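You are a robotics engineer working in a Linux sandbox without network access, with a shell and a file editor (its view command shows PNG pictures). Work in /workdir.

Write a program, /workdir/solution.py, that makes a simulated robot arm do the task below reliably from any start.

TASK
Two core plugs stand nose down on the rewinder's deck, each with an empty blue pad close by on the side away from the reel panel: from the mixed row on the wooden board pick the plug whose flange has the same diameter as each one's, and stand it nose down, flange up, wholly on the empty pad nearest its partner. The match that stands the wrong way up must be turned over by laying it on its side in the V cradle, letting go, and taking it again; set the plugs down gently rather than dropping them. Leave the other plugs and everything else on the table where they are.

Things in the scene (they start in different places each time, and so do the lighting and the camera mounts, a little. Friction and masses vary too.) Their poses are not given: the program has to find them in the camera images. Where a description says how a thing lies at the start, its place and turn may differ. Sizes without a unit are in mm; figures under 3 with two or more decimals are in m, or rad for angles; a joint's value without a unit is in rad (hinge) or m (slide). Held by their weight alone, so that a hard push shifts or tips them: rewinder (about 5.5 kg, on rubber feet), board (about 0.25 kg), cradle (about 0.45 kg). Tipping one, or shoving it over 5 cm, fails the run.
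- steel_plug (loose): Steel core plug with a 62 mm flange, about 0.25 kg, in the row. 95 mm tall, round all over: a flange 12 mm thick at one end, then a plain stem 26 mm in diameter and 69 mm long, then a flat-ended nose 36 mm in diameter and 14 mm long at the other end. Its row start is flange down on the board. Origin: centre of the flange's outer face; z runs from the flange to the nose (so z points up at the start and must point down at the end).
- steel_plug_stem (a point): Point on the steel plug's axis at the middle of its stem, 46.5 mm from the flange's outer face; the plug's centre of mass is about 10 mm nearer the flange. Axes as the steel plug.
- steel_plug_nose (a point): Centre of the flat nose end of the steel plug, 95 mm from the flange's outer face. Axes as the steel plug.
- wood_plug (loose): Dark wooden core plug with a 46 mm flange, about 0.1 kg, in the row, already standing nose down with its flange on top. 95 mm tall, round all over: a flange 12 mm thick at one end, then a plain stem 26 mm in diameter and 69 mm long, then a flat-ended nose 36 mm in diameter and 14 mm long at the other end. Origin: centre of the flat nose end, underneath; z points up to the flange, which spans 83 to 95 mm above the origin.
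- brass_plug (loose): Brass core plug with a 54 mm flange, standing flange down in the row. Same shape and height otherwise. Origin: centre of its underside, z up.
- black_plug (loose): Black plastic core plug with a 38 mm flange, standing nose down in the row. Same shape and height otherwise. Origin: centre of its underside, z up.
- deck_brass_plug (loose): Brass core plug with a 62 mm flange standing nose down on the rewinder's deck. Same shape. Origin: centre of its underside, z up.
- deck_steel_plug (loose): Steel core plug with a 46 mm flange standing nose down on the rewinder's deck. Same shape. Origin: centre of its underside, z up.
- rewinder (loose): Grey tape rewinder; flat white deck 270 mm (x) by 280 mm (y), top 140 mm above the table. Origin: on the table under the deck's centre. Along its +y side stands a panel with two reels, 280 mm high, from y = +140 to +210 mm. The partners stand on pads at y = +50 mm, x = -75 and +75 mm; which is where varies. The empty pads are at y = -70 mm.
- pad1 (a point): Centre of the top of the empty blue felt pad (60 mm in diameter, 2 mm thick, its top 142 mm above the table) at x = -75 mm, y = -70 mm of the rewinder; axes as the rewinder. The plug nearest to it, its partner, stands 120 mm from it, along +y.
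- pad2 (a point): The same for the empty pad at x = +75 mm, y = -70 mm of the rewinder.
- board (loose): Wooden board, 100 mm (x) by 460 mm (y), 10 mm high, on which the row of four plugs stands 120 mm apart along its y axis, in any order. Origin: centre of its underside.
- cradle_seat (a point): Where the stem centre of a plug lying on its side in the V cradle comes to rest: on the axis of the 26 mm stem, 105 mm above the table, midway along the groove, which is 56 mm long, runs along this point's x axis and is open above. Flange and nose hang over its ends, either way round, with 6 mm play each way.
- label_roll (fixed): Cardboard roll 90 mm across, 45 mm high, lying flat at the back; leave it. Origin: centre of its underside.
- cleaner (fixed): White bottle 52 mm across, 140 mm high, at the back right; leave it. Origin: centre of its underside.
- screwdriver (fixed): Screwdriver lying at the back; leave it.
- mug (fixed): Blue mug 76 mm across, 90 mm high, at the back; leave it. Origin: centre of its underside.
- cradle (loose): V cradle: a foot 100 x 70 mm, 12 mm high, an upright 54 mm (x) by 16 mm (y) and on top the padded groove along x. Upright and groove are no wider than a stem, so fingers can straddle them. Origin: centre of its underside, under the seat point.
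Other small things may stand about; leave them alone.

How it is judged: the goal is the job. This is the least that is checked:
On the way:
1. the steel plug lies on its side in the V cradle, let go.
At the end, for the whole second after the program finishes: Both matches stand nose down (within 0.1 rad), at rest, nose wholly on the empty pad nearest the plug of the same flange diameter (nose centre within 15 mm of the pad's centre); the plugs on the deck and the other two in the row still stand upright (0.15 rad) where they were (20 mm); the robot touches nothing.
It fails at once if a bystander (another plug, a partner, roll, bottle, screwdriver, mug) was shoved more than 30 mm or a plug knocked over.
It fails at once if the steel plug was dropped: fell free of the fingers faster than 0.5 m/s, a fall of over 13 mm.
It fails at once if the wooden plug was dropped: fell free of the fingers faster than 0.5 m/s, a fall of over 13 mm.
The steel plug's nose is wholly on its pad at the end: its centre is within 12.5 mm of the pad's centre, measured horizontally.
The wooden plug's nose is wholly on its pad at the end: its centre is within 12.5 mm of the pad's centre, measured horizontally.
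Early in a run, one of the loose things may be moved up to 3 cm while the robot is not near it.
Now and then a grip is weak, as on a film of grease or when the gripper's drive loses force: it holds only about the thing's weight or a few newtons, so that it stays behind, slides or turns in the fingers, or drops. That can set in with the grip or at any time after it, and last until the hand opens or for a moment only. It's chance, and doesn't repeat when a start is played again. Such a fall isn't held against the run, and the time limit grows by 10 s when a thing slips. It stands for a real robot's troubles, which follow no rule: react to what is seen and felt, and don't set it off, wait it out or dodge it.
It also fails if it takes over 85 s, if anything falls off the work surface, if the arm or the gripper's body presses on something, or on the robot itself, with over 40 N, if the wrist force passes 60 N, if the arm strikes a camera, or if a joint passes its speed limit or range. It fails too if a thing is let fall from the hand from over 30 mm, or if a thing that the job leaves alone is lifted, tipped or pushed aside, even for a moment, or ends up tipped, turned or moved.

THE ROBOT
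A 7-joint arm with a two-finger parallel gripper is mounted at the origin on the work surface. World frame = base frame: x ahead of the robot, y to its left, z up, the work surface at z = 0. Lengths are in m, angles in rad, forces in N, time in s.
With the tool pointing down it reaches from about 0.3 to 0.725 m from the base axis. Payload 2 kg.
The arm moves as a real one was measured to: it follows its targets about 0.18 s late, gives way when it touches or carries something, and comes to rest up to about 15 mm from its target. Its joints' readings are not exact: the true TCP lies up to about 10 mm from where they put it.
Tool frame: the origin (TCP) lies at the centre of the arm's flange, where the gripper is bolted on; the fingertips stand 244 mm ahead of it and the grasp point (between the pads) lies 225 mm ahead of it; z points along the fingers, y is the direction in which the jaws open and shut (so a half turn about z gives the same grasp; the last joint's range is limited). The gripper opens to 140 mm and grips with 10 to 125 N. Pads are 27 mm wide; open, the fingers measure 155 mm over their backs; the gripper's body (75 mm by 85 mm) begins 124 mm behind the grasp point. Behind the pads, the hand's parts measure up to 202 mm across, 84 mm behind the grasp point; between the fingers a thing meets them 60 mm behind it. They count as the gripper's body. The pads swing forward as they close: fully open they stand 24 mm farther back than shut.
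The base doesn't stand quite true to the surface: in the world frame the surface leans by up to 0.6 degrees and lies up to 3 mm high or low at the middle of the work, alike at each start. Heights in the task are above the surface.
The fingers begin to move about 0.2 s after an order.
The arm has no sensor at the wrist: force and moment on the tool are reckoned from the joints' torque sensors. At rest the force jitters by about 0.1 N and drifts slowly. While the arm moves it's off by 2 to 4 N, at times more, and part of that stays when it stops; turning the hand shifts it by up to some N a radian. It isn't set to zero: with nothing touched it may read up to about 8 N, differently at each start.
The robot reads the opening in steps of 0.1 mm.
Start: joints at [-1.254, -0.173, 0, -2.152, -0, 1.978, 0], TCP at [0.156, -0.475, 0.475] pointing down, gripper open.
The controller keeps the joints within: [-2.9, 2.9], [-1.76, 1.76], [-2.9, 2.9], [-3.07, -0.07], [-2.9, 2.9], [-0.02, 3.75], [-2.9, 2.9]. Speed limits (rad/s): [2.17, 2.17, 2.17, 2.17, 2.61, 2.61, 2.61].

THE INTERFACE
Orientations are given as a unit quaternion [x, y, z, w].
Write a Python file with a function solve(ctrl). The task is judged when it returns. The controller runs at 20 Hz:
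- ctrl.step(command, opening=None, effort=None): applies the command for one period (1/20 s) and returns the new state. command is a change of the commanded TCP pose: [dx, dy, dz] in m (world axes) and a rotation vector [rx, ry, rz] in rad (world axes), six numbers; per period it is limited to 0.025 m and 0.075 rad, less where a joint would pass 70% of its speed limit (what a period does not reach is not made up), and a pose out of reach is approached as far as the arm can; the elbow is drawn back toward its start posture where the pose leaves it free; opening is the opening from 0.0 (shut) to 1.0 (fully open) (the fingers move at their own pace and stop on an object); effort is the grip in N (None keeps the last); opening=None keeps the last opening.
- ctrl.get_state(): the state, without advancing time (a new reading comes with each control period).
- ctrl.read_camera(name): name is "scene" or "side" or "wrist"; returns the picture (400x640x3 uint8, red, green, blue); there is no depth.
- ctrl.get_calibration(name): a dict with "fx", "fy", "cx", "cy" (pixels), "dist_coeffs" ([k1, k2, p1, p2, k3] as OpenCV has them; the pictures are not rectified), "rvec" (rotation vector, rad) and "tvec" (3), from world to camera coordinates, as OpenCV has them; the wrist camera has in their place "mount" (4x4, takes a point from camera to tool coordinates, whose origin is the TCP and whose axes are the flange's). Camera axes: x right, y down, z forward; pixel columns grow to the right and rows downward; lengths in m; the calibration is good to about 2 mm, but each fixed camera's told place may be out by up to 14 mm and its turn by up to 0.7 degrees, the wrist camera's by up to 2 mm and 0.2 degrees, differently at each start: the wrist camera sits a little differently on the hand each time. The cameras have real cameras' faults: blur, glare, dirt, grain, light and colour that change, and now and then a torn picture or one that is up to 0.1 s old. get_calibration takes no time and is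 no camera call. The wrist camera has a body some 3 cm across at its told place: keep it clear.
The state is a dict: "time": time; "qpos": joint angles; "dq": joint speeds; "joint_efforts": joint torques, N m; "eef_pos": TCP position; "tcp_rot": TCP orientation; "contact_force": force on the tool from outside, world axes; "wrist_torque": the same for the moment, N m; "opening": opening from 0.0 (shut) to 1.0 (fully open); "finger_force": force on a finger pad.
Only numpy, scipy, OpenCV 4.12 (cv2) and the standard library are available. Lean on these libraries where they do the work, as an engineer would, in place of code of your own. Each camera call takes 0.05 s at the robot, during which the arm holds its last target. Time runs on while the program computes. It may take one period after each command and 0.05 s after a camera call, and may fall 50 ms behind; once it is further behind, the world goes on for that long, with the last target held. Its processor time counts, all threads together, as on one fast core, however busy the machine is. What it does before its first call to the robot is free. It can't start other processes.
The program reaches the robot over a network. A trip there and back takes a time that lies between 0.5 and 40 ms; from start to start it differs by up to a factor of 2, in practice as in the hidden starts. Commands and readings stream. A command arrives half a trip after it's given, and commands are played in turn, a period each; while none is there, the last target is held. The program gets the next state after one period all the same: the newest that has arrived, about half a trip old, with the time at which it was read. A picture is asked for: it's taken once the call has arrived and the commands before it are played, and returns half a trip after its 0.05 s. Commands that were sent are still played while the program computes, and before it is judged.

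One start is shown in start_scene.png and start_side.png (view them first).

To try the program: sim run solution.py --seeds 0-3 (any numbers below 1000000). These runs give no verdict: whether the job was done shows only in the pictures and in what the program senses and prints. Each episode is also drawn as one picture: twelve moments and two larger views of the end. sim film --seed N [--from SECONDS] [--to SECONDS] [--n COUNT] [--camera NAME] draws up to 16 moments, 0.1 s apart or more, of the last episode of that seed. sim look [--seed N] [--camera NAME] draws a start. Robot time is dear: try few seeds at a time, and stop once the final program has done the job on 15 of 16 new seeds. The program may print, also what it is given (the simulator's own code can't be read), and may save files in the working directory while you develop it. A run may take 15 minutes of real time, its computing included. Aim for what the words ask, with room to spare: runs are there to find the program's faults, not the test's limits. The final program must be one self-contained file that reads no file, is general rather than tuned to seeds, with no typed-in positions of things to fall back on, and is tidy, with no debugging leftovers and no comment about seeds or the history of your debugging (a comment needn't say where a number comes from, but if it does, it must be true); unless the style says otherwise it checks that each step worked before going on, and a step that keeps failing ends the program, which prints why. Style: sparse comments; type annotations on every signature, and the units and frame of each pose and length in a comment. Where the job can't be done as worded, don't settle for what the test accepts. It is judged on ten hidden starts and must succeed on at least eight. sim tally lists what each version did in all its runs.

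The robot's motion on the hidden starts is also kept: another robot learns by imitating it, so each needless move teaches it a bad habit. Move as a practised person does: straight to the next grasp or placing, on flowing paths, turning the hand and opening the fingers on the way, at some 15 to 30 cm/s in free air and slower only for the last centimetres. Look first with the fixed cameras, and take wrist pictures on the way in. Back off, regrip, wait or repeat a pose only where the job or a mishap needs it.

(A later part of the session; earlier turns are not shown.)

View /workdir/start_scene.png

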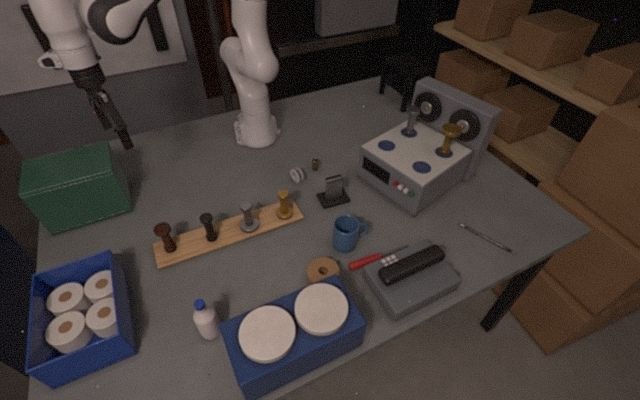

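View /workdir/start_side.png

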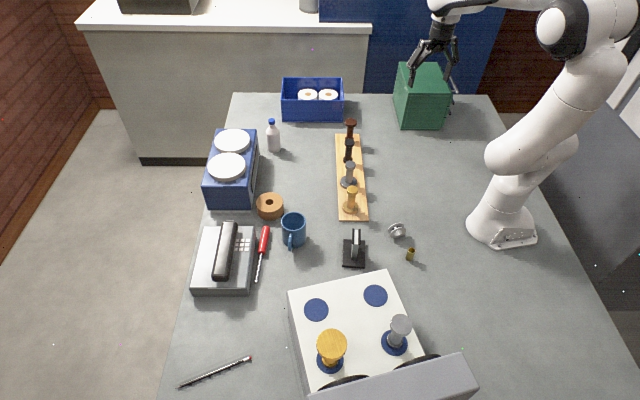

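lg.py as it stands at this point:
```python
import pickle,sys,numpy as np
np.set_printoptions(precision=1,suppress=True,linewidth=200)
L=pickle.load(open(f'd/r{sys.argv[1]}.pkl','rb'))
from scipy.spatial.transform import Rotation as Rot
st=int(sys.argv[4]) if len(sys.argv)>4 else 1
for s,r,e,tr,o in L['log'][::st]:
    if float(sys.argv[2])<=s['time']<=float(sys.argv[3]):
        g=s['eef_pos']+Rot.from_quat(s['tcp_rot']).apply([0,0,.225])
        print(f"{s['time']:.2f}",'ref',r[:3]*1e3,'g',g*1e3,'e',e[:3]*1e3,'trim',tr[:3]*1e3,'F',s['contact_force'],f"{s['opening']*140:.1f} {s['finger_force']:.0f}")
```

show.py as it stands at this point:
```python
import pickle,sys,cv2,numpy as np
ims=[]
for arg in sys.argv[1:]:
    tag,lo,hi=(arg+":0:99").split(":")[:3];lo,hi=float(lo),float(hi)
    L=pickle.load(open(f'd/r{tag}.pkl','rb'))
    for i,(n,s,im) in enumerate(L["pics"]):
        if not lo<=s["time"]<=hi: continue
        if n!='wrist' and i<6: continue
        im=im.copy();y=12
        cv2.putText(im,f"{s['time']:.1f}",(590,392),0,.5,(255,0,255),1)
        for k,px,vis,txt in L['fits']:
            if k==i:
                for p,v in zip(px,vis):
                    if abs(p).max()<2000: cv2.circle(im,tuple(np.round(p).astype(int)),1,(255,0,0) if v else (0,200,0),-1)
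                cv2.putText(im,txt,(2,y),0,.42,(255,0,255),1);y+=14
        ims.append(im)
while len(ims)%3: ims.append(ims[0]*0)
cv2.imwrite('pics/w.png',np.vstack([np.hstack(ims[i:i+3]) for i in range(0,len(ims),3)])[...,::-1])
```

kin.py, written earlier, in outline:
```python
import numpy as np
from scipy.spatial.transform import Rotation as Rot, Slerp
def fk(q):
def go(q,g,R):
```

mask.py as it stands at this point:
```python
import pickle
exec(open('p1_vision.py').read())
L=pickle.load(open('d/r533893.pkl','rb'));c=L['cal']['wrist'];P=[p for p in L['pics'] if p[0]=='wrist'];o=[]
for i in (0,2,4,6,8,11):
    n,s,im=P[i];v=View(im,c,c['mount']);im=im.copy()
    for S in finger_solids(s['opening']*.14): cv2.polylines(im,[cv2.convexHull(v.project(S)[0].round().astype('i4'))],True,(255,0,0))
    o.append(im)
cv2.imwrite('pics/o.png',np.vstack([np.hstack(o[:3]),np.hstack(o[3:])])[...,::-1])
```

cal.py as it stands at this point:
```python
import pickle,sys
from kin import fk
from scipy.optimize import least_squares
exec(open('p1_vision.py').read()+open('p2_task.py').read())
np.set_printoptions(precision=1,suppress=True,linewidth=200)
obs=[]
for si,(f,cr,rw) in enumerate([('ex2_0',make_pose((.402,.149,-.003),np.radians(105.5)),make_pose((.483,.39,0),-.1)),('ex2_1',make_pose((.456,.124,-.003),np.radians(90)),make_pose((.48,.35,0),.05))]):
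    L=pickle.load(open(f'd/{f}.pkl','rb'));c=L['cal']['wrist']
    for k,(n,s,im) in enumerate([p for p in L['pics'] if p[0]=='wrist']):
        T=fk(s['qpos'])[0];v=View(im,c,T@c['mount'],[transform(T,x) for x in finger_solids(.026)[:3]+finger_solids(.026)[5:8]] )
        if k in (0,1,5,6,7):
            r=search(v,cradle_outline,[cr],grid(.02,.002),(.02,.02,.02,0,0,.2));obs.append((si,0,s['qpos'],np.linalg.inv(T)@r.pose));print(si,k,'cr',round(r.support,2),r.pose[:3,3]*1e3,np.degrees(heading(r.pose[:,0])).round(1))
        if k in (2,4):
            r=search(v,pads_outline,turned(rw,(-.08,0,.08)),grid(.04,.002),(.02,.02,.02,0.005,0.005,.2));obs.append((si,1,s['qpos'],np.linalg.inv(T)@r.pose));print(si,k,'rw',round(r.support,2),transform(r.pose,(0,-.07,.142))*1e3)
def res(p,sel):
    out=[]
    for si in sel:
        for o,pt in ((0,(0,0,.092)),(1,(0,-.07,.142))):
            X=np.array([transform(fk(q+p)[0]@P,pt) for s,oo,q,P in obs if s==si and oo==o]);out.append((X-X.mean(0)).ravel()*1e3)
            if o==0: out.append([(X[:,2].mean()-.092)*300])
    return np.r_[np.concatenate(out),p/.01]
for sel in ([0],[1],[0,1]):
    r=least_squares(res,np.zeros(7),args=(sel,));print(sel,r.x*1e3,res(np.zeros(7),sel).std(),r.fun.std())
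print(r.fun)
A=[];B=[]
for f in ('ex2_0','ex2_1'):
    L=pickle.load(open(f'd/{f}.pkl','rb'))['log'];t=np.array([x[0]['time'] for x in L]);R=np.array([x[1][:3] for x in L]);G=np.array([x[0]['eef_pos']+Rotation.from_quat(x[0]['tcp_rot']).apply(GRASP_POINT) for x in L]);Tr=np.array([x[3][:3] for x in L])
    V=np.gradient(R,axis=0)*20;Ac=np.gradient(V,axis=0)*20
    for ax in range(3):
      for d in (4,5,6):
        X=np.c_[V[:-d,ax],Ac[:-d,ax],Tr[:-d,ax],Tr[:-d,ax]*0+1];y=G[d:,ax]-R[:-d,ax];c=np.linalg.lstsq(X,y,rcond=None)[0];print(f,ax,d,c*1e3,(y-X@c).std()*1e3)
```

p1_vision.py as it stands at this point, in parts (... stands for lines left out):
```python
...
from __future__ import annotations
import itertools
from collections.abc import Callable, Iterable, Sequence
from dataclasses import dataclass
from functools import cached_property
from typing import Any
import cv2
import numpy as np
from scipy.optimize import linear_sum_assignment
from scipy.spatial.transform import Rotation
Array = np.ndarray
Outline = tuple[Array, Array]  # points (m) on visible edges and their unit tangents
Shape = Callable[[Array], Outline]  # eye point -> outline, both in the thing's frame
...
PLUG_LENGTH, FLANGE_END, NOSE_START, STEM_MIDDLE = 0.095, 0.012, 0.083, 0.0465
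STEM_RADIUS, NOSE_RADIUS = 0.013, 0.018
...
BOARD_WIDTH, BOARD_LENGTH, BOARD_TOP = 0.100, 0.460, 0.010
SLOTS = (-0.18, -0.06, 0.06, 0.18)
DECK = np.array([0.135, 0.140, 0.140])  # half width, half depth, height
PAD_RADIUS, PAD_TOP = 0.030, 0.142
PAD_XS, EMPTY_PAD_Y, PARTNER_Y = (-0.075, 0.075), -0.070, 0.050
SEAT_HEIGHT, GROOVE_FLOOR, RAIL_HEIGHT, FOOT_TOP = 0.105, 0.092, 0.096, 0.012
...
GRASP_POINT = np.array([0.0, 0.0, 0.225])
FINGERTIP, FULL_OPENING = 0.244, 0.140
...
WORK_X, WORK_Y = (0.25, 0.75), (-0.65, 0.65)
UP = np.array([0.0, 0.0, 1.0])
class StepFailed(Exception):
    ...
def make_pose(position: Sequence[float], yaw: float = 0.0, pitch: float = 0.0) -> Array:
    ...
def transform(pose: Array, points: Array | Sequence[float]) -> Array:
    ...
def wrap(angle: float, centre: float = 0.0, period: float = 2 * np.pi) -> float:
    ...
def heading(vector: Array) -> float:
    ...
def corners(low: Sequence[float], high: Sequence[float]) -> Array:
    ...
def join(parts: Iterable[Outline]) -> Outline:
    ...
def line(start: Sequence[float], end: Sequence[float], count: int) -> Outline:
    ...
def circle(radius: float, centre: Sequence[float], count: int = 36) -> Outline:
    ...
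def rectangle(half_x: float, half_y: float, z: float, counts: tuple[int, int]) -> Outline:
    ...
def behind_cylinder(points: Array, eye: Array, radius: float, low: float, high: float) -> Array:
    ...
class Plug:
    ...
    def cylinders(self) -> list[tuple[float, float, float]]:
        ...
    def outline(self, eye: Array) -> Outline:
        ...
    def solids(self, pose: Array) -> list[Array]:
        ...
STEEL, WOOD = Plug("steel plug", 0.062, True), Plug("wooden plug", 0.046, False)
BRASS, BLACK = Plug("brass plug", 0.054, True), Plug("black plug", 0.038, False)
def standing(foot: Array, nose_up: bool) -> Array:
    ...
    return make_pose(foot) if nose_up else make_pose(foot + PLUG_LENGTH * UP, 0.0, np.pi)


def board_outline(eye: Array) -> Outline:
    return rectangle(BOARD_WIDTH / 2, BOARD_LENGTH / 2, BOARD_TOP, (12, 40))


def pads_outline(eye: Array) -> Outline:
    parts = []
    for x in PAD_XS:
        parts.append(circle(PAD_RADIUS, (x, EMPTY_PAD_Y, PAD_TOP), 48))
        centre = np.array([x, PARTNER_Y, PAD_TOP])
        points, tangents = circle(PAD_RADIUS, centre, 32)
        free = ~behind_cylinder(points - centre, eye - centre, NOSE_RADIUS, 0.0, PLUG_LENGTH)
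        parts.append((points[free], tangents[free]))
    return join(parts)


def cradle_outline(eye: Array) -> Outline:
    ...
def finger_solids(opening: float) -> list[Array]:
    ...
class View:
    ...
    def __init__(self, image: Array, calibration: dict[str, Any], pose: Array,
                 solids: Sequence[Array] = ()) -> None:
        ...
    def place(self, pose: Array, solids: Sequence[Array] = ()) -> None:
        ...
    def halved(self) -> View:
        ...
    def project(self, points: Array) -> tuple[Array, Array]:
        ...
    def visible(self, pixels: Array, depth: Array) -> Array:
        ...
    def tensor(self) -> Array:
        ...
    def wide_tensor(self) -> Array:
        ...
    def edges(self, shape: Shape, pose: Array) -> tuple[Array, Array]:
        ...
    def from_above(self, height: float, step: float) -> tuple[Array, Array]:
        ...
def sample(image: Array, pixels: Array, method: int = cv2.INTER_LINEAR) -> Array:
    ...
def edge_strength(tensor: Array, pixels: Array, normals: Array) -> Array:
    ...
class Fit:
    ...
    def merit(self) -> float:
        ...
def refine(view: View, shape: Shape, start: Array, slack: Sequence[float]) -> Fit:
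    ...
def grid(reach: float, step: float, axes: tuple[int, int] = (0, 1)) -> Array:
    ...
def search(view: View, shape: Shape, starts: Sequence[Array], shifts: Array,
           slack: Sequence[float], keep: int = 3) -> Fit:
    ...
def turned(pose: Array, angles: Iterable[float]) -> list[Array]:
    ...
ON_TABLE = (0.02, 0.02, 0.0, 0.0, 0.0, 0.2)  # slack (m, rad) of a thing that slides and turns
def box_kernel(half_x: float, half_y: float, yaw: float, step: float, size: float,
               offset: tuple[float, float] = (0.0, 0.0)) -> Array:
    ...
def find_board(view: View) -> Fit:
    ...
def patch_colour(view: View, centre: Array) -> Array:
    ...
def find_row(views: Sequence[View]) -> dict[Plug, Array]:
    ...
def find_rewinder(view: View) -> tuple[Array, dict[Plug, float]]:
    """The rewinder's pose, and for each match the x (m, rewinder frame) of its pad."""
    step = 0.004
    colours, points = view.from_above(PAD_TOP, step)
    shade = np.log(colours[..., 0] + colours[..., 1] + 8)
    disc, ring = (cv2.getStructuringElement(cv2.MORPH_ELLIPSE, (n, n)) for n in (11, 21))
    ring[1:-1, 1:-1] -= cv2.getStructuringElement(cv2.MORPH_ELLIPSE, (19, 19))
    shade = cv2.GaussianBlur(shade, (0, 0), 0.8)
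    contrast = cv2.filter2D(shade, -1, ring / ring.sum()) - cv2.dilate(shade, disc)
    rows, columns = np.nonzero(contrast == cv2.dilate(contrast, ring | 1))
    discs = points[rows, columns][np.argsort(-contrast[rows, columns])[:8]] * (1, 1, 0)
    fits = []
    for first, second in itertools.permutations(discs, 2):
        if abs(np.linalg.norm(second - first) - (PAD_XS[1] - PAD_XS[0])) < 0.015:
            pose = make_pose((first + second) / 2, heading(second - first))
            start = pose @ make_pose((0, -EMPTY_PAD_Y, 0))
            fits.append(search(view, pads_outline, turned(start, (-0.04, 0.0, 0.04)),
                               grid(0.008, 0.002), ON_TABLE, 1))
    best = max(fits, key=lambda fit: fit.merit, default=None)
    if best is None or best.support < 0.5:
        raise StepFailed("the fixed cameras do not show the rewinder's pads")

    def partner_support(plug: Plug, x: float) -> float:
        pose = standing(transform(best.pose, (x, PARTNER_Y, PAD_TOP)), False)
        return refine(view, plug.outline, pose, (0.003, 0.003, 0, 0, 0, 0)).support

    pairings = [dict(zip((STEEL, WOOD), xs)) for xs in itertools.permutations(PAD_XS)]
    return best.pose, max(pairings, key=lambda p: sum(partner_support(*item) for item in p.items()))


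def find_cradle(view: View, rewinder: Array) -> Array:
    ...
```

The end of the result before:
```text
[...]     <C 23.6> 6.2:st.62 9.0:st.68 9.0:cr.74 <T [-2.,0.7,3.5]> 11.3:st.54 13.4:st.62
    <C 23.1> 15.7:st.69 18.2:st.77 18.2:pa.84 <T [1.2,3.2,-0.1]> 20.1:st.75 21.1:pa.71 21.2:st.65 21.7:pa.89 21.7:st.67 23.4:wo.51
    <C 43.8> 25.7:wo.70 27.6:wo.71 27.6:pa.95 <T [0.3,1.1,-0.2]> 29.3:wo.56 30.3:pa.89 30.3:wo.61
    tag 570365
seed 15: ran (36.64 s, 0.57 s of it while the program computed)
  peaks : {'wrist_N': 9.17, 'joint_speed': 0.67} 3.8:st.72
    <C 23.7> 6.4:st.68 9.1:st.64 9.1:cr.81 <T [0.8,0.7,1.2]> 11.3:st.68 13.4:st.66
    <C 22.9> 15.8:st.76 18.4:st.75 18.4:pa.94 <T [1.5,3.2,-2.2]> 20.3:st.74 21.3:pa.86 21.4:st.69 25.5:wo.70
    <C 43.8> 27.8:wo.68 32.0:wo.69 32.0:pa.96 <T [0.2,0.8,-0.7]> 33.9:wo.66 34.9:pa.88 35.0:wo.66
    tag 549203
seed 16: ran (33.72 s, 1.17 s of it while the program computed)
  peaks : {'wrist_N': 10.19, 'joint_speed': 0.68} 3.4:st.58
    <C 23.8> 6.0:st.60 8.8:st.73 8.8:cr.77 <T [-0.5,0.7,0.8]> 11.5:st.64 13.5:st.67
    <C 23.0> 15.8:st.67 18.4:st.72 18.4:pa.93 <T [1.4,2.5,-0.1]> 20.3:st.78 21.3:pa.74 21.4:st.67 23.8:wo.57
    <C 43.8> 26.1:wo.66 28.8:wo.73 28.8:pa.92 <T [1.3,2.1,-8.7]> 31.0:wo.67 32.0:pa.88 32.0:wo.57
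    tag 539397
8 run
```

```bash
cd /workdir; awk '/^seed 8/,/tag/' log1.txt | sed -n 14,20p; awk '/^seed 12/,/tag/' log1.txt | sed -n 4,14p; python3 lg.py 552447 17.6 19.9 1; python3 lg.py 543375 3.4 5.3 2; python3 show.py 543375:0:9 552447:17:22; grep -h "steel .* 0.\|wooden" log1.txt | head -0; grep -A1 close log1.txt | grep sup | cut -c1-90
```

View /workdir/pics/w.png

```text
    17.7 steel  sup 0.72 seen 0.68 d [ 0.2 -0.2 -0.2] [ 0.1  0.  -0.2] at [-47.4  -0.4 199.1] 0.04s
    17.7 pads_o sup 0.86 seen 0.60 d [ 6.5 14.3  0. ] [-0.3 -0.1  0.1] at [493.4 367.6   0. ] 0.03s
    19.7 lower_until_touch -> (np.True_, array([ 1.7,  4.2, -1.5])) width 22.9 ff 60 F [-3.4  0.8  2.8] err [-1.5 -4.1 -6.7] q [ 0.5 -0.1 -0.3 -2.6  1.4  2.2  0.8]
    19.7 steel  sup 0.61 seen 0.69 d [0.9 0.7 3.4] [ 0.  -1.1 -0. ] at [-46.5   0.3 202.5] 0.04s
    The steel plug did not come to rest rightly; lifting it again.
    21.1 steel  sup 0.74 seen 0.68 d [-0.8 -0.8 -3.1] [ 0.1  1.1 -0.1] at [-47.3  -0.5 199.4] 0.04s
    21.1 pads_o sup 0.91 seen 0.50 d [ 0.5 -0.6 -1.4] [-0.1 -0.1 -0.1] at [493.9 366.9  -1.4] 0.03s
    3.5 steel  sup 0.69 seen 1.00 d [6.9 3.2 0.4] [-0. -0. -0.] at [ 524.9 -238.9   10.4] 0.07s
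    5.2 close -> None width 23.7 ff 59 F [-0.3  4.1  3.2] err [-2.1  0.2 -1.8] q [-0.7  0.3  0.5 -2.3 -1.3  2.4  2.2]
    5.8 steel  sup 0.70 seen 0.61 d [ 1.9 -1.  -9.5] [-0.4  0.6 -0.3] at [-20.7  -1.  253.3] 0.05s
    The steel plug moved in the fingers by 10 mm and 0.01 rad.
    The grip on the steel plug is weak; putting it down to take it afresh.
    6.3 steel  sup 0.70 seen 0.61 d [-0.   0.1 -0. ] [-0.1 -0.1 -0.1] at [-20.7  -0.9 253.3] 0.05s
    8.1 lower_until_touch -> (np.True_, array([ 3.3, -1.2,  8.7])) width 23.7 ff 59 F [-0.7  3.9  4. ] err [-2.9  0.9 -6.3] q [-0.4  0.2  0.1 -2.3 -1.2  2.5  2.2]
    8.1 steel  sup 0.38 seen 0.60 d [ 0.2 -0.  -0.6] [-0.  1. -0.] at [-20.5  -0.9 252.7] 0.04s
    8.1 steel  sup 0.38 seen 0.60 d [ 0.2 -0.  -0.6] [-0.  1. -0.] at [-20.5  -0.9 252.7] 0.13s
    The steel plug did not come to rest rightly; lifting it again.
    11.6 steel  sup 0.54 seen 0.61 d [ 0.4 -0.  -0.1] [-0.1  1.  -0. ] at [-20.3  -0.9 253.2] 0.04s
17.64 ref [401.4 236.  223.1] g [400.4 231.1 215. ] e [2.5 1.1 4.2] trim [1.  4.4 9.4] F [-2.3  0.2 -3.3] 22.9 60
17.69 ref [401.4 236.  223.1] g [400.8 231.9 214.6] e [2.3 0.3 4.8] trim [1.3 4.4 9.8] F [-2.1  1.5 -3.3] 22.9 60
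17.83 ref [401.4 236.2 223.1] g [402.2 233.5 215.8] e [ 1.  -1.6  4.7] trim [ 1.4  4.3 10.3] F [-0.7  0.1 -2.9] 22.9 60
17.88 ref [401.6 237.5 222.7] g [402.6 233.7 216.6] e [ 0.6 -2.   3.9] trim [ 1.4  4.1 10.6] F [-0.  -0.1 -2.5] 22.9 60
17.93 ref [402.  240.5 221.9] g [403.  233.8 217. ] e [ 0.1 -2.3  3.1] trim [ 1.4  4.  10.9] F [-0.2  0.7 -3.1] 22.9 60
17.98 ref [402.8 245.6 220.5] g [403.2 233.9 217.3] e [-0.2 -2.3  2.7] trim [ 1.4  3.8 11. ] F [-0.1 -0.2 -2.8] 22.9 60
18.03 ref [403.9 252.4 218.7] g [403.3 234.8 217.7] e [-0.5 -2.3  2.4] trim [ 1.4  3.8 11.1] F [-0.8  1.2 -3.1] 22.9 60
18.08 ref [405.1 260.2 216.5] g [403.9 237.1 218.6] e [-0.5 -2.9  1.9] trim [ 1.4  3.7 11.1] F [-0.1 -0.5 -3.6] 22.9 60
18.13 ref [406.3 268.2 214.3] g [404.7 240.3 219. ] e [-0.8 -3.6  0.6] trim [ 1.4  3.6 11.1] F [-0.9  0.2 -2.2] 22.9 60
18.18 ref [407.6 276.1 212.2] g [405.6 244.2 218.7] e [-1.1 -3.3 -0.7] trim [ 1.3  3.5 11.1] F [-1.5  1.4 -2.7] 22.9 60
18.23 ref [408.8 284.  210. ] g [406.6 248.8 217.8] e [-1.1 -1.7 -1.9] trim [ 1.3  3.5 11.1] F [-0.3  0.3 -3.1] 22.9 60
18.28 ref [409.9 290.9 208.1] g [407.6 254.1 216.3] e [-0.9  0.9 -2.9] trim [ 1.3  3.5 11. ] F [-1.   0.6 -2.7] 22.9 60
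18.33 ref [410.7 296.2 206.7] g [408.6 260.1 214.4] e [-0.6  3.6 -3.5] trim [ 1.3  3.6 11. ] F [-1.1 -0.3 -3.3] 22.9 60
18.38 ref [411.2 299.4 205.8] g [409.6 266.7 212.3] e [-0.4  5.6 -3.8] trim [ 1.3  3.7 10.9] F [-1.1  0.7 -3.4] 22.9 60
18.43 ref [411.4 300.8 205.4] g [410.4 273.4 210. ] e [-0.1  7.  -3.8] trim [ 1.3  3.9 10.7] F [-1.1  0.6 -3.2] 22.9 60
18.48 ref [411.4 301.  205.3] g [410.9 279.6 207.7] e [ 0.3  8.1 -3.6] trim [ 1.3  4.2 10.6] F [-0.9  1.8 -1.9] 22.9 60
18.53 ref [411.4 301.  205.3] g [411.3 285.  205.5] e [ 0.9  8.6 -3.1] trim [ 1.3  4.7 10.5] F [-1.3  1.4 -2.8] 22.9 60
18.58 ref [411.4 301.  205.3] g [411.6 289.3 203.7] e [ 1.4  8.2 -2.3] trim [ 1.4  5.2 10.3] F [-0.  2. -4.] 22.9 60
18.63 ref [411.4 301.  205.3] g [411.9 292.7 202.4] e [ 1.6  6.8 -1.2] trim [ 1.6  5.8 10.2] F [-1.1  0.8 -3.1] 22.9 60
18.68 ref [411.4 301.  205.3] g [412.5 295.4 201.5] e [ 1.4  4.6 -0.2] trim [ 1.7  6.3 10.2] F [-0.7  1.9 -4.2] 22.9 60
18.73 ref [411.4 301.  205. ] g [413.  297.4 200.9] e [0.9 2.1 0.7] trim [ 1.8  6.5 10.2] F [-0.8  1.8 -3. ] 22.9 60
18.78 ref [411.4 301.  202.8] g [413.5 298.8 200.5] e [0.4 0.2 1.3] trim [ 1.8  6.5 10.3] F [-1.9  1.4 -3.2] 22.9 60
18.83 ref [411.4 301.  198.9] g [413.9 299.9 200.3] e [-0.1 -1.2  1.6] trim [ 1.8  6.4 10.4] F [-2.8  1.7 -2.4] 22.9 60
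18.88 ref [411.4 301.  194.7] g [414.2 300.7 200. ] e [-0.5 -2.3  1.8] trim [ 1.8  6.3 10.5] F [-1.4  1.6 -1.8] 22.9 60
18.93 ref [411.4 301.  190.8] g [414.5 301.4 199.1] e [-0.8 -3.1  2.1] trim [ 1.7  6.2 10.6] F [-1.   0.8 -2.1] 22.9 60
18.98 ref [411.4 301.  188.4] g [414.7 301.8 197.4] e [-1.1 -3.7  2.3] trim [ 1.7  6.1 10.7] F [-1.5  1.3 -1.4] 22.9 60
19.03 ref [411.4 301.  187.4] g [414.7 302.  195. ] e [-1.3 -4.1  1.5] trim [ 1.7  5.9 10.8] F [-0.9 -0.8 -2.9] 22.9 60
19.08 ref [411.4 301.  186.4] g [414.6 302.2 192.3] e [-1.3 -4.3 -0.1] trim [ 1.6  5.7 10.8] F [-1.5  1.1 -2.2] 22.9 60
19.13 ref [411.4 301.  185.2] g [414.  301.9 189.6] e [-1.2 -4.5 -1.6] trim [ 1.5  5.4 10.7] F [-2.   0.5 -2.7] 22.9 60
19.18 ref [411.4 301.  183.8] g [413.4 301.5 187. ] e [-0.7 -4.2 -2.4] trim [ 1.5  5.2 10.5] F [-1.6  1.7 -1.8] 22.9 60
19.23 ref [411.4 301.  182.3] g [412.8 301.  184.6] e [-0.  -3.8 -1.9] trim [ 1.5  5.  10.5] F [-0.9  2.4 -3.6] 22.9 60
19.28 ref [411.4 301.  180.6] g [412.4 300.4 182.3] e [ 0.5 -3.3 -0.5] trim [ 1.5  4.8 10.5] F [-1.7  1.1 -1.8] 22.9 60
19.33 ref [411.4 301.  178.9] g [412.7 300.3 180.6] e [ 0.9 -2.7  0.8] trim [ 1.6  4.6 10.5] F [-1.1  1.8 -2. ] 22.9 60
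19.38 ref [411.4 301.  177.2] g [413.2 300.4 179.2] e [ 0.6 -2.6  1.2] trim [ 1.6  4.4 10.5] F [-0.2  1.  -1.8] 22.9 60
19.43 ref [411.4 301.  175.5] g [413.6 300.9 178.8] e [ 0.1 -2.7  1.2] trim [ 1.6  4.3 10.5] F [-1.8  0.3  0.7] 22.9 60
19.48 ref [411.4 301.  173.8] g [414.  301.3 178.8] e [-0.3 -3.2  0. ] trim [ 1.6  4.1 10.5] F [-2.1  1.6  0.6] 22.9 60
19.53 ref [411.4 301.  172.1] g [414.2 301.5 178.8] e [-0.7 -3.5 -1.6] trim [ 1.6  3.9 10.5] F [-1.2  0.6  0.6] 22.9 60
19.58 ref [411.4 301.  170.4] g [414.5 301.7 178.8] e [-1.  -3.7 -3.3] trim [ 1.5  3.7 10.5] F [-1.4  1.   0.6] 22.9 60
19.63 ref [411.4 301.  168.7] g [414.7 301.9 178.8] e [-1.2 -3.9 -5. ] trim [ 1.4  3.5 10.5] F [-2.8  1.6  1.7] 22.9 60
19.68 ref [411.4 301.  167.1] g [414.9 302.  178.7] e [-1.5 -4.1 -6.7] trim [ 1.4  3.3 10.5] F [-3.4  0.8  2.8] 22.9 60
19.82 ref [413.1 305.3 182. ] g [414.9 302.  178.6] e [-0.1  0.1  0.1] trim [ 1.3  3.3 10.5] F [-3.   1.6  3.6] 22.9 60
19.88 ref [413.1 305.3 183.4] g [414.8 302.  178.6] e [-0.   0.1  0.1] trim [ 1.3  3.3 10.5] F [-3.2  1.2  4.2] 22.9 60
3.47 ref [ 513.4 -217.9  150. ] g [ 514.5 -223.2  153.6] e [ 2.1 -1.7 -2.6] trim [ 2.6 -1.2  0.2] F [ 0.1  3.6 -1.7] 64.0 0
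3.65 ref [ 513.4 -218.   149.9] g [ 517.8 -224.2  148.4] e [-1.9 -0.6  2. ] trim [ 2.5 -1.4  0.2] F [ 1.4  4.5 -0.1] 64.0 0
3.75 ref [ 514.8 -220.1  148.1] g [ 518.1 -224.4  147.8] e [-2.9 -0.8  3.5] trim [ 2.1 -1.5  0.7] F [ 1.4  4.6 -1.8] 64.0 0
3.85 ref [ 517.9 -224.8  142. ] g [ 518.3 -226.2  148.6] e [-2.8  0.3  2.7] trim [ 1.8 -1.5  1. ] F [ 0.7  4.5 -1. ] 64.0 0
3.95 ref [ 521.2 -229.9  131. ] g [ 520.7 -227.9  147.3] e [-3.5  0.9  1.8] trim [ 1.5 -1.4  1.2] F [-0.4  4.6 -0.6] 64.0 0
4.05 ref [ 523.6 -233.6  116.5] g [ 523.8 -230.7  142.3] e [-4.1 -0.9  0.3] trim [ 1.3 -1.4  1.2] F [0.9 4.1 0.9] 64.0 0
4.15 ref [ 524.  -234.3  101.2] g [ 526.2 -234.5  132.5] e [-3.8 -2.8 -1.7] trim [ 1.2 -1.6  1.2] F [ 0.7  4.  -0.3] 64.0 0
4.25 ref [ 524.  -234.3   85.9] g [ 526.3 -238.   118.5] e [-2.4 -3.8 -3.4] trim [ 1.  -1.7  1. ] F [ 1.9  4.7 -0.2] 64.0 0
4.35 ref [ 524.  -234.3   71.4] g [ 523.7 -240.7  101.6] e [ 0.2 -2.5 -3.2] trim [ 1.  -1.8  0.9] F [0.9 3.7 0.1] 64.0 0
4.45 ref [ 524.  -234.3   60.4] g [ 522.5 -241.8   85.1] e [ 2.6 -0.7 -1.7] trim [ 1.1 -1.9  0.8] F [ 1.5  3.8 -0.6] 64.0 0
4.55 ref [ 524.  -234.3   54.3] g [ 523.8 -242.1   71.2] e [ 2.3 -0.2 -1.8] trim [ 1.3 -1.9  0.7] F [ 0.9  3.3 -1. ] 64.0 0
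4.65 ref [ 524.  -234.3   52.5] g [ 525.  -242.    60.1] e [ 0.7 -0.3 -2.1] trim [ 1.3 -1.9  0.5] F [ 0.4  4.5 -1.5] 64.0 0
4.75 ref [ 524.  -234.3   52.4] g [ 525.3 -242.1   52.5] e [-0.2 -0.4 -1. ] trim [ 1.3 -2.   0.3] F [ 2.1  4.5 -0.8] 64.0 0
4.85 ref [ 524.  -234.3   52.4] g [ 524.9 -242.9   49.5] e [-0.  -0.1  1.1] trim [ 1.3 -2.   0.4] F [ 0.3  1.7 -0.6] 64.0 0
4.95 ref [ 524.  -234.3   52.4] g [ 524.8 -242.6   48.4] e [0.3 0.4 1.9] trim [ 1.3 -1.9  0.8] F [0.4 3.5 0.6] 64.0 0
5.05 ref [ 524.  -234.3   52.4] g [ 527.1 -242.1   50.1] e [ 0.1 -0.1  2.9] trim [ 1.4 -1.9  1.3] F [3.5 3.  2.7] 48.1 2
5.15 ref [ 524.  -234.3   52.4] g [ 527.  -242.7   52.7] e [-2.3 -0.3 -1. ] trim [ 0.9 -2.   1.3] F [0.9 6.1 4.5] 23.9 52
5.25 ref [ 524.  -234.3   52.6] g [ 527.3 -242.6   52.8] e [-2.3 -0.1 -1.9] trim [ 0.5 -2.   0.9] F [-0.2  5.1  2.5] 23.7 59
    6.8 steel  sup 0.54 seen 0.59 d [-0.9 -1.8  0.2] [-0.1  1.7 -0.1] at [-19.9  -1.8 260.
    15.9 steel  sup 0.67 seen 0.69 d [-1.3  0.2 -2.9] [ 0.1  0.8 -0.1] at [-48.2  -1.5 199
    27.0 wooden sup 0.64 seen 0.83 d [-1.4 -0.1 -4.6] [ 0.2  1.5 -0. ] at [ -2.6  -1.5 202
    5.7 steel  sup 0.66 seen 0.57 d [ 0.4 -1.1 -4.6] [0.3 1.5 0.2] at [-20.9  -1.1 256.2] 
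    15.1 steel  sup 0.72 seen 0.69 d [-0.7  1.1 -3.2] [ 0.1  0.1 -0.1] at [-47.5  -0.2 199
    29.3 wooden sup 0.66 seen 0.79 d [ 0.6 -0.6 -0.1] [ 0.1  0.8 -0. ] at [  0.1  -0.3 206
    5.8 steel  sup 0.60 seen 0.63 d [ 1.1 -2.5  1. ] [ 0.1 -0.4  0. ] at [-20.   -2.5 262.
    15.7 steel  sup 0.61 seen 0.71 d [ 1.   0.7 -4.8] [ 0.1 -0.7 -0.1] at [-45.3  -1.9 197
    27.0 wooden sup 0.70 seen 0.84 d [-1.  -0.2 -3.4] [ 0.3  1.5 -0. ] at [ -1.4  -2.1 203
    5.8 steel  sup 0.70 seen 0.61 d [ 1.9 -1.  -9.5] [-0.4  0.6 -0.3] at [-20.7  -1.  253.
    18.1 steel  sup 0.74 seen 0.68 d [-1.3  0.3 -1.3] [ 0.1  0.6 -0.2] at [-46.6  -0.7 200
    28.0 wooden sup 0.74 seen 0.84 d [-1.3 -0.  -1.9] [ 0.3  0.6 -0. ] at [ -2.4  -0.8 205
    5.5 steel  sup 0.65 seen 0.65 d [ 1.4 -2.9 -5.7] [-0.1 -0.2 -0.1] at [-19.9  -2.9 255.
    14.6 steel  sup 0.73 seen 0.74 d [-1.5  0.6 -3. ] [ 0.3  0.6 -0.5] at [-47.1  -2.1 199
    24.8 wooden sup 0.82 seen 0.83 d [-3.4 -0.2 -5.4] [-0.8  0.9  0. ] at [ -3.8  -2.  201
    6.2 steel  sup 0.62 seen 0.61 d [ 0.4 -1.6 -4.3] [-0.4  1.  -0.3] at [-19.   -1.6 256.
    15.7 steel  sup 0.69 seen 0.69 d [-0.8  0.1 -3.4] [ 0.1  0.6 -0.2] at [-46.9  -1.1 198
    25.7 wooden sup 0.70 seen 0.86 d [-0.8 -0.1 -1.3] [ 0.4  0.7 -0. ] at [ -1.2  -1.6 205
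    6.4 steel  sup 0.68 seen 0.57 d [-2.1  0.7 -2.6] [-0.1  1.5 -0. ] at [-21.5   0.7 257.
    15.8 steel  sup 0.76 seen 0.69 d [-1.2  0.2 -3.9] [ 0.1  0.1 -0.2] at [-47.5   1.  199
    27.8 wooden sup 0.68 seen 0.82 d [-1.4 -0.1 -2.3] [ 0.2  1.2 -0. ] at [ -2.4   0.7 205
    6.0 steel  sup 0.60 seen 0.62 d [-0.8 -1.4 -4.1] [-0.2  0.7 -0.1] at [-22.2  -1.4 257.
    15.8 steel  sup 0.67 seen 0.68 d [-0.7  0.8 -3.9] [ 0.1  0.5 -0.2] at [-47.1  -0.6 199
    26.1 wooden sup 0.66 seen 0.85 d [ 0.3 -0.1  0.4] [ 0.6  0.5 -0. ] at [ -1.1  -0.7 207
```

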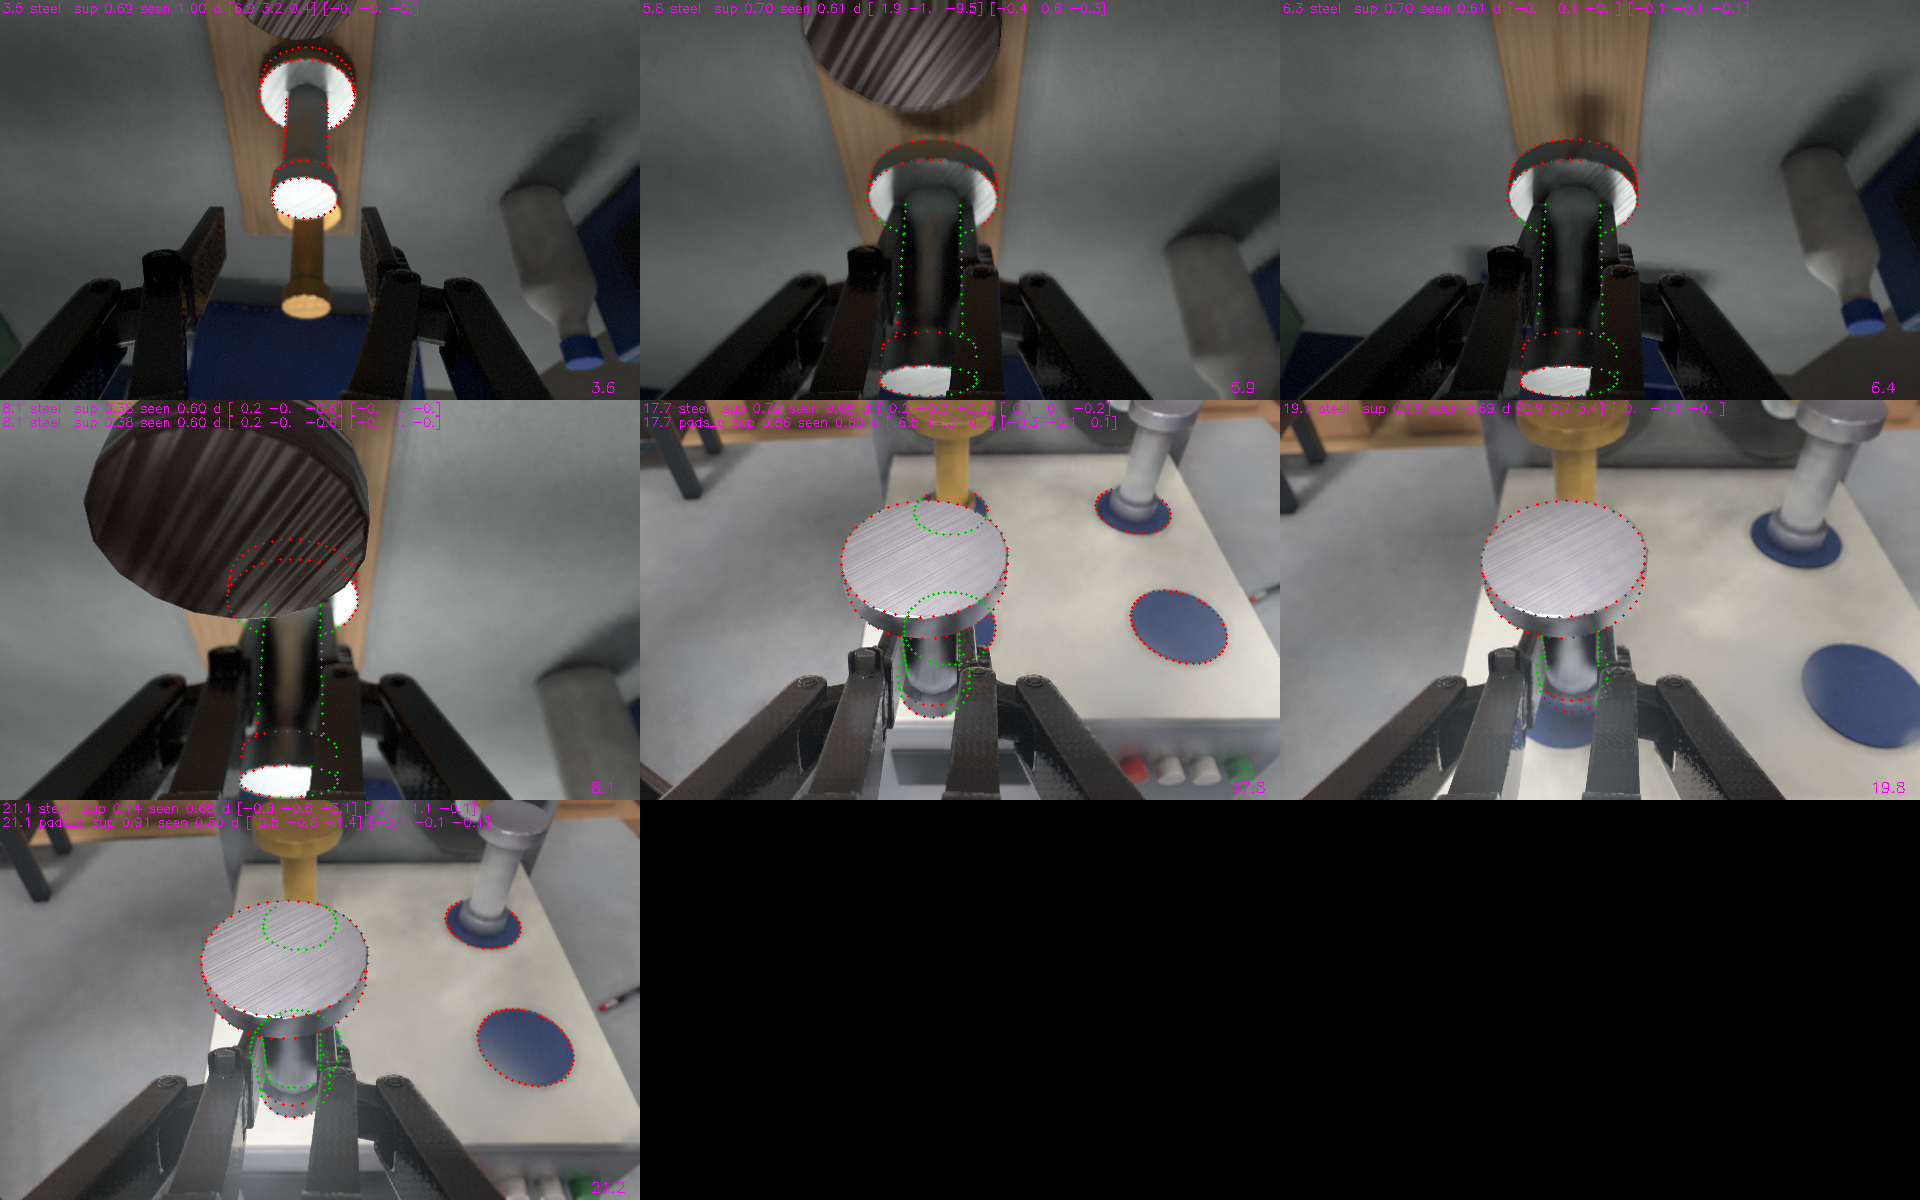

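```bash
cd /workdir; cat > cal2.py <<'E'
import pickle,glob
from kin import fk
from scipy.optimize import least_squares
exec(open('p1_vision.py').read()+open('p2_task.py').read())
np.set_printoptions(precision=1,suppress=True,linewidth=200)
runs=[]
for f in glob.glob('d/r*.pkl'):
    L=pickle.load(open(f,'rb'))
    if 'obs' not in L: continue
    log=L['log'];M=L['cal']['wrist']['mount'];t=np.array([x[0]['time'] for x in log]);o=np.array([x[4] for x in log]);ff=np.array([x[0]['finger_force'] for x in log])
    cl=np.nonzero((o[1:]==0)&(o[:-1]>0))[0];op=np.nonzero((o[1:]>0)&(o[:-1]==0))[0]
    if len(cl)!=3 or len(op)!=3: continue
    O=[(n,L['pics'][i][1],P,np.allclose(V,M),M@np.linalg.inv(V)@P,sup) for n,i,P,V,sup,seen in L['obs']]
    ev={}
    for k in range(3):
        i=cl[k]+np.argmax(ff[cl[k]:]>45);H=[x for x in O if x[3] and t[i]<x[1]['time']<t[op[k]]-.4 and x[5]>.55]
        if not H: break
        ev['g',k]=(log[i][0]['qpos'],H[-1][2]);ev['r',k]=(log[op[k]][0]['qpos'],H[-1][2])
        if k: x=[x for x in O if x[0]=='pads_outline' and t[i]<x[1]['time']<t[op[k]]][-1];ev['p',k]=(x[1]['qpos'],x[4])
    else: runs.append(ev)
print(len(runs))
def res(p,pr=False):
    R=[]
    for ev in runs:
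        W=lambda key,pt:transform(fk(ev[key][0]+p[:7])[0]@ev[key][1],pt)
        h=lambda X:X[2]-p[7]-p[8]*(X[0]-.5)-p[9]*X[1]
        s0=W(('g',0),(0,0,0));w0=W(('g',2),(0,0,.095));d=np.linalg.norm((s0-w0)[:2])
        a,b=W(('r',0),(0,0,.0465)),W(('g',1),(0,0,.0465))
        R.append(np.r_[h(s0)-.01,h(w0)-.01,h(a)-.105,h(b)-.105,h(W(('r',1),(0,0,.095)))-.142,h(W(('r',2),(0,0,.095)))-.142,(a-b)[:2],(W(('p',1),(0,-.07,.142))-W(('p',2),(0,-.07,.142)))[:2],d-.12*round(d/.12)]*1e3)
    R=np.array(R)
    if pr: print(R.mean(0),'\n',R.std(0))
    return np.r_[R.ravel()/2,p[:7]/.01,p[7]/.002,p[8:]/.006]
p0=np.r_[JOINT_OFFSETS,0,0,0];res(p0,1)
r=least_squares(res,p0,loss='soft_l1');print(r.x*1e3);res(r.x,1)
E
python3 cal2.py
```

```text
15
[ 8.   5.4  0.4  3.9  0.3  2.4 -3.8 -1.1 -4.9 -1.4 -0.6] 
 [5.3 3.7 1.1 1.8 1.5 3.3 1.3 1.2 0.7 2.9 4. ]
[ -0.1  -2.2  -1.7  -4.4  26.2  -0.3 -14.1   1.4   5.6  -8.6]
[ 1.4 -2.2 -0.1  0.4  0.3 -0.5 -0.1  1.1 -0.  -1.5  0.6] 
 [1.4 2.3 0.9 1.7 1.  2.4 1.2 1.2 0.6 1.6 2.1]
```

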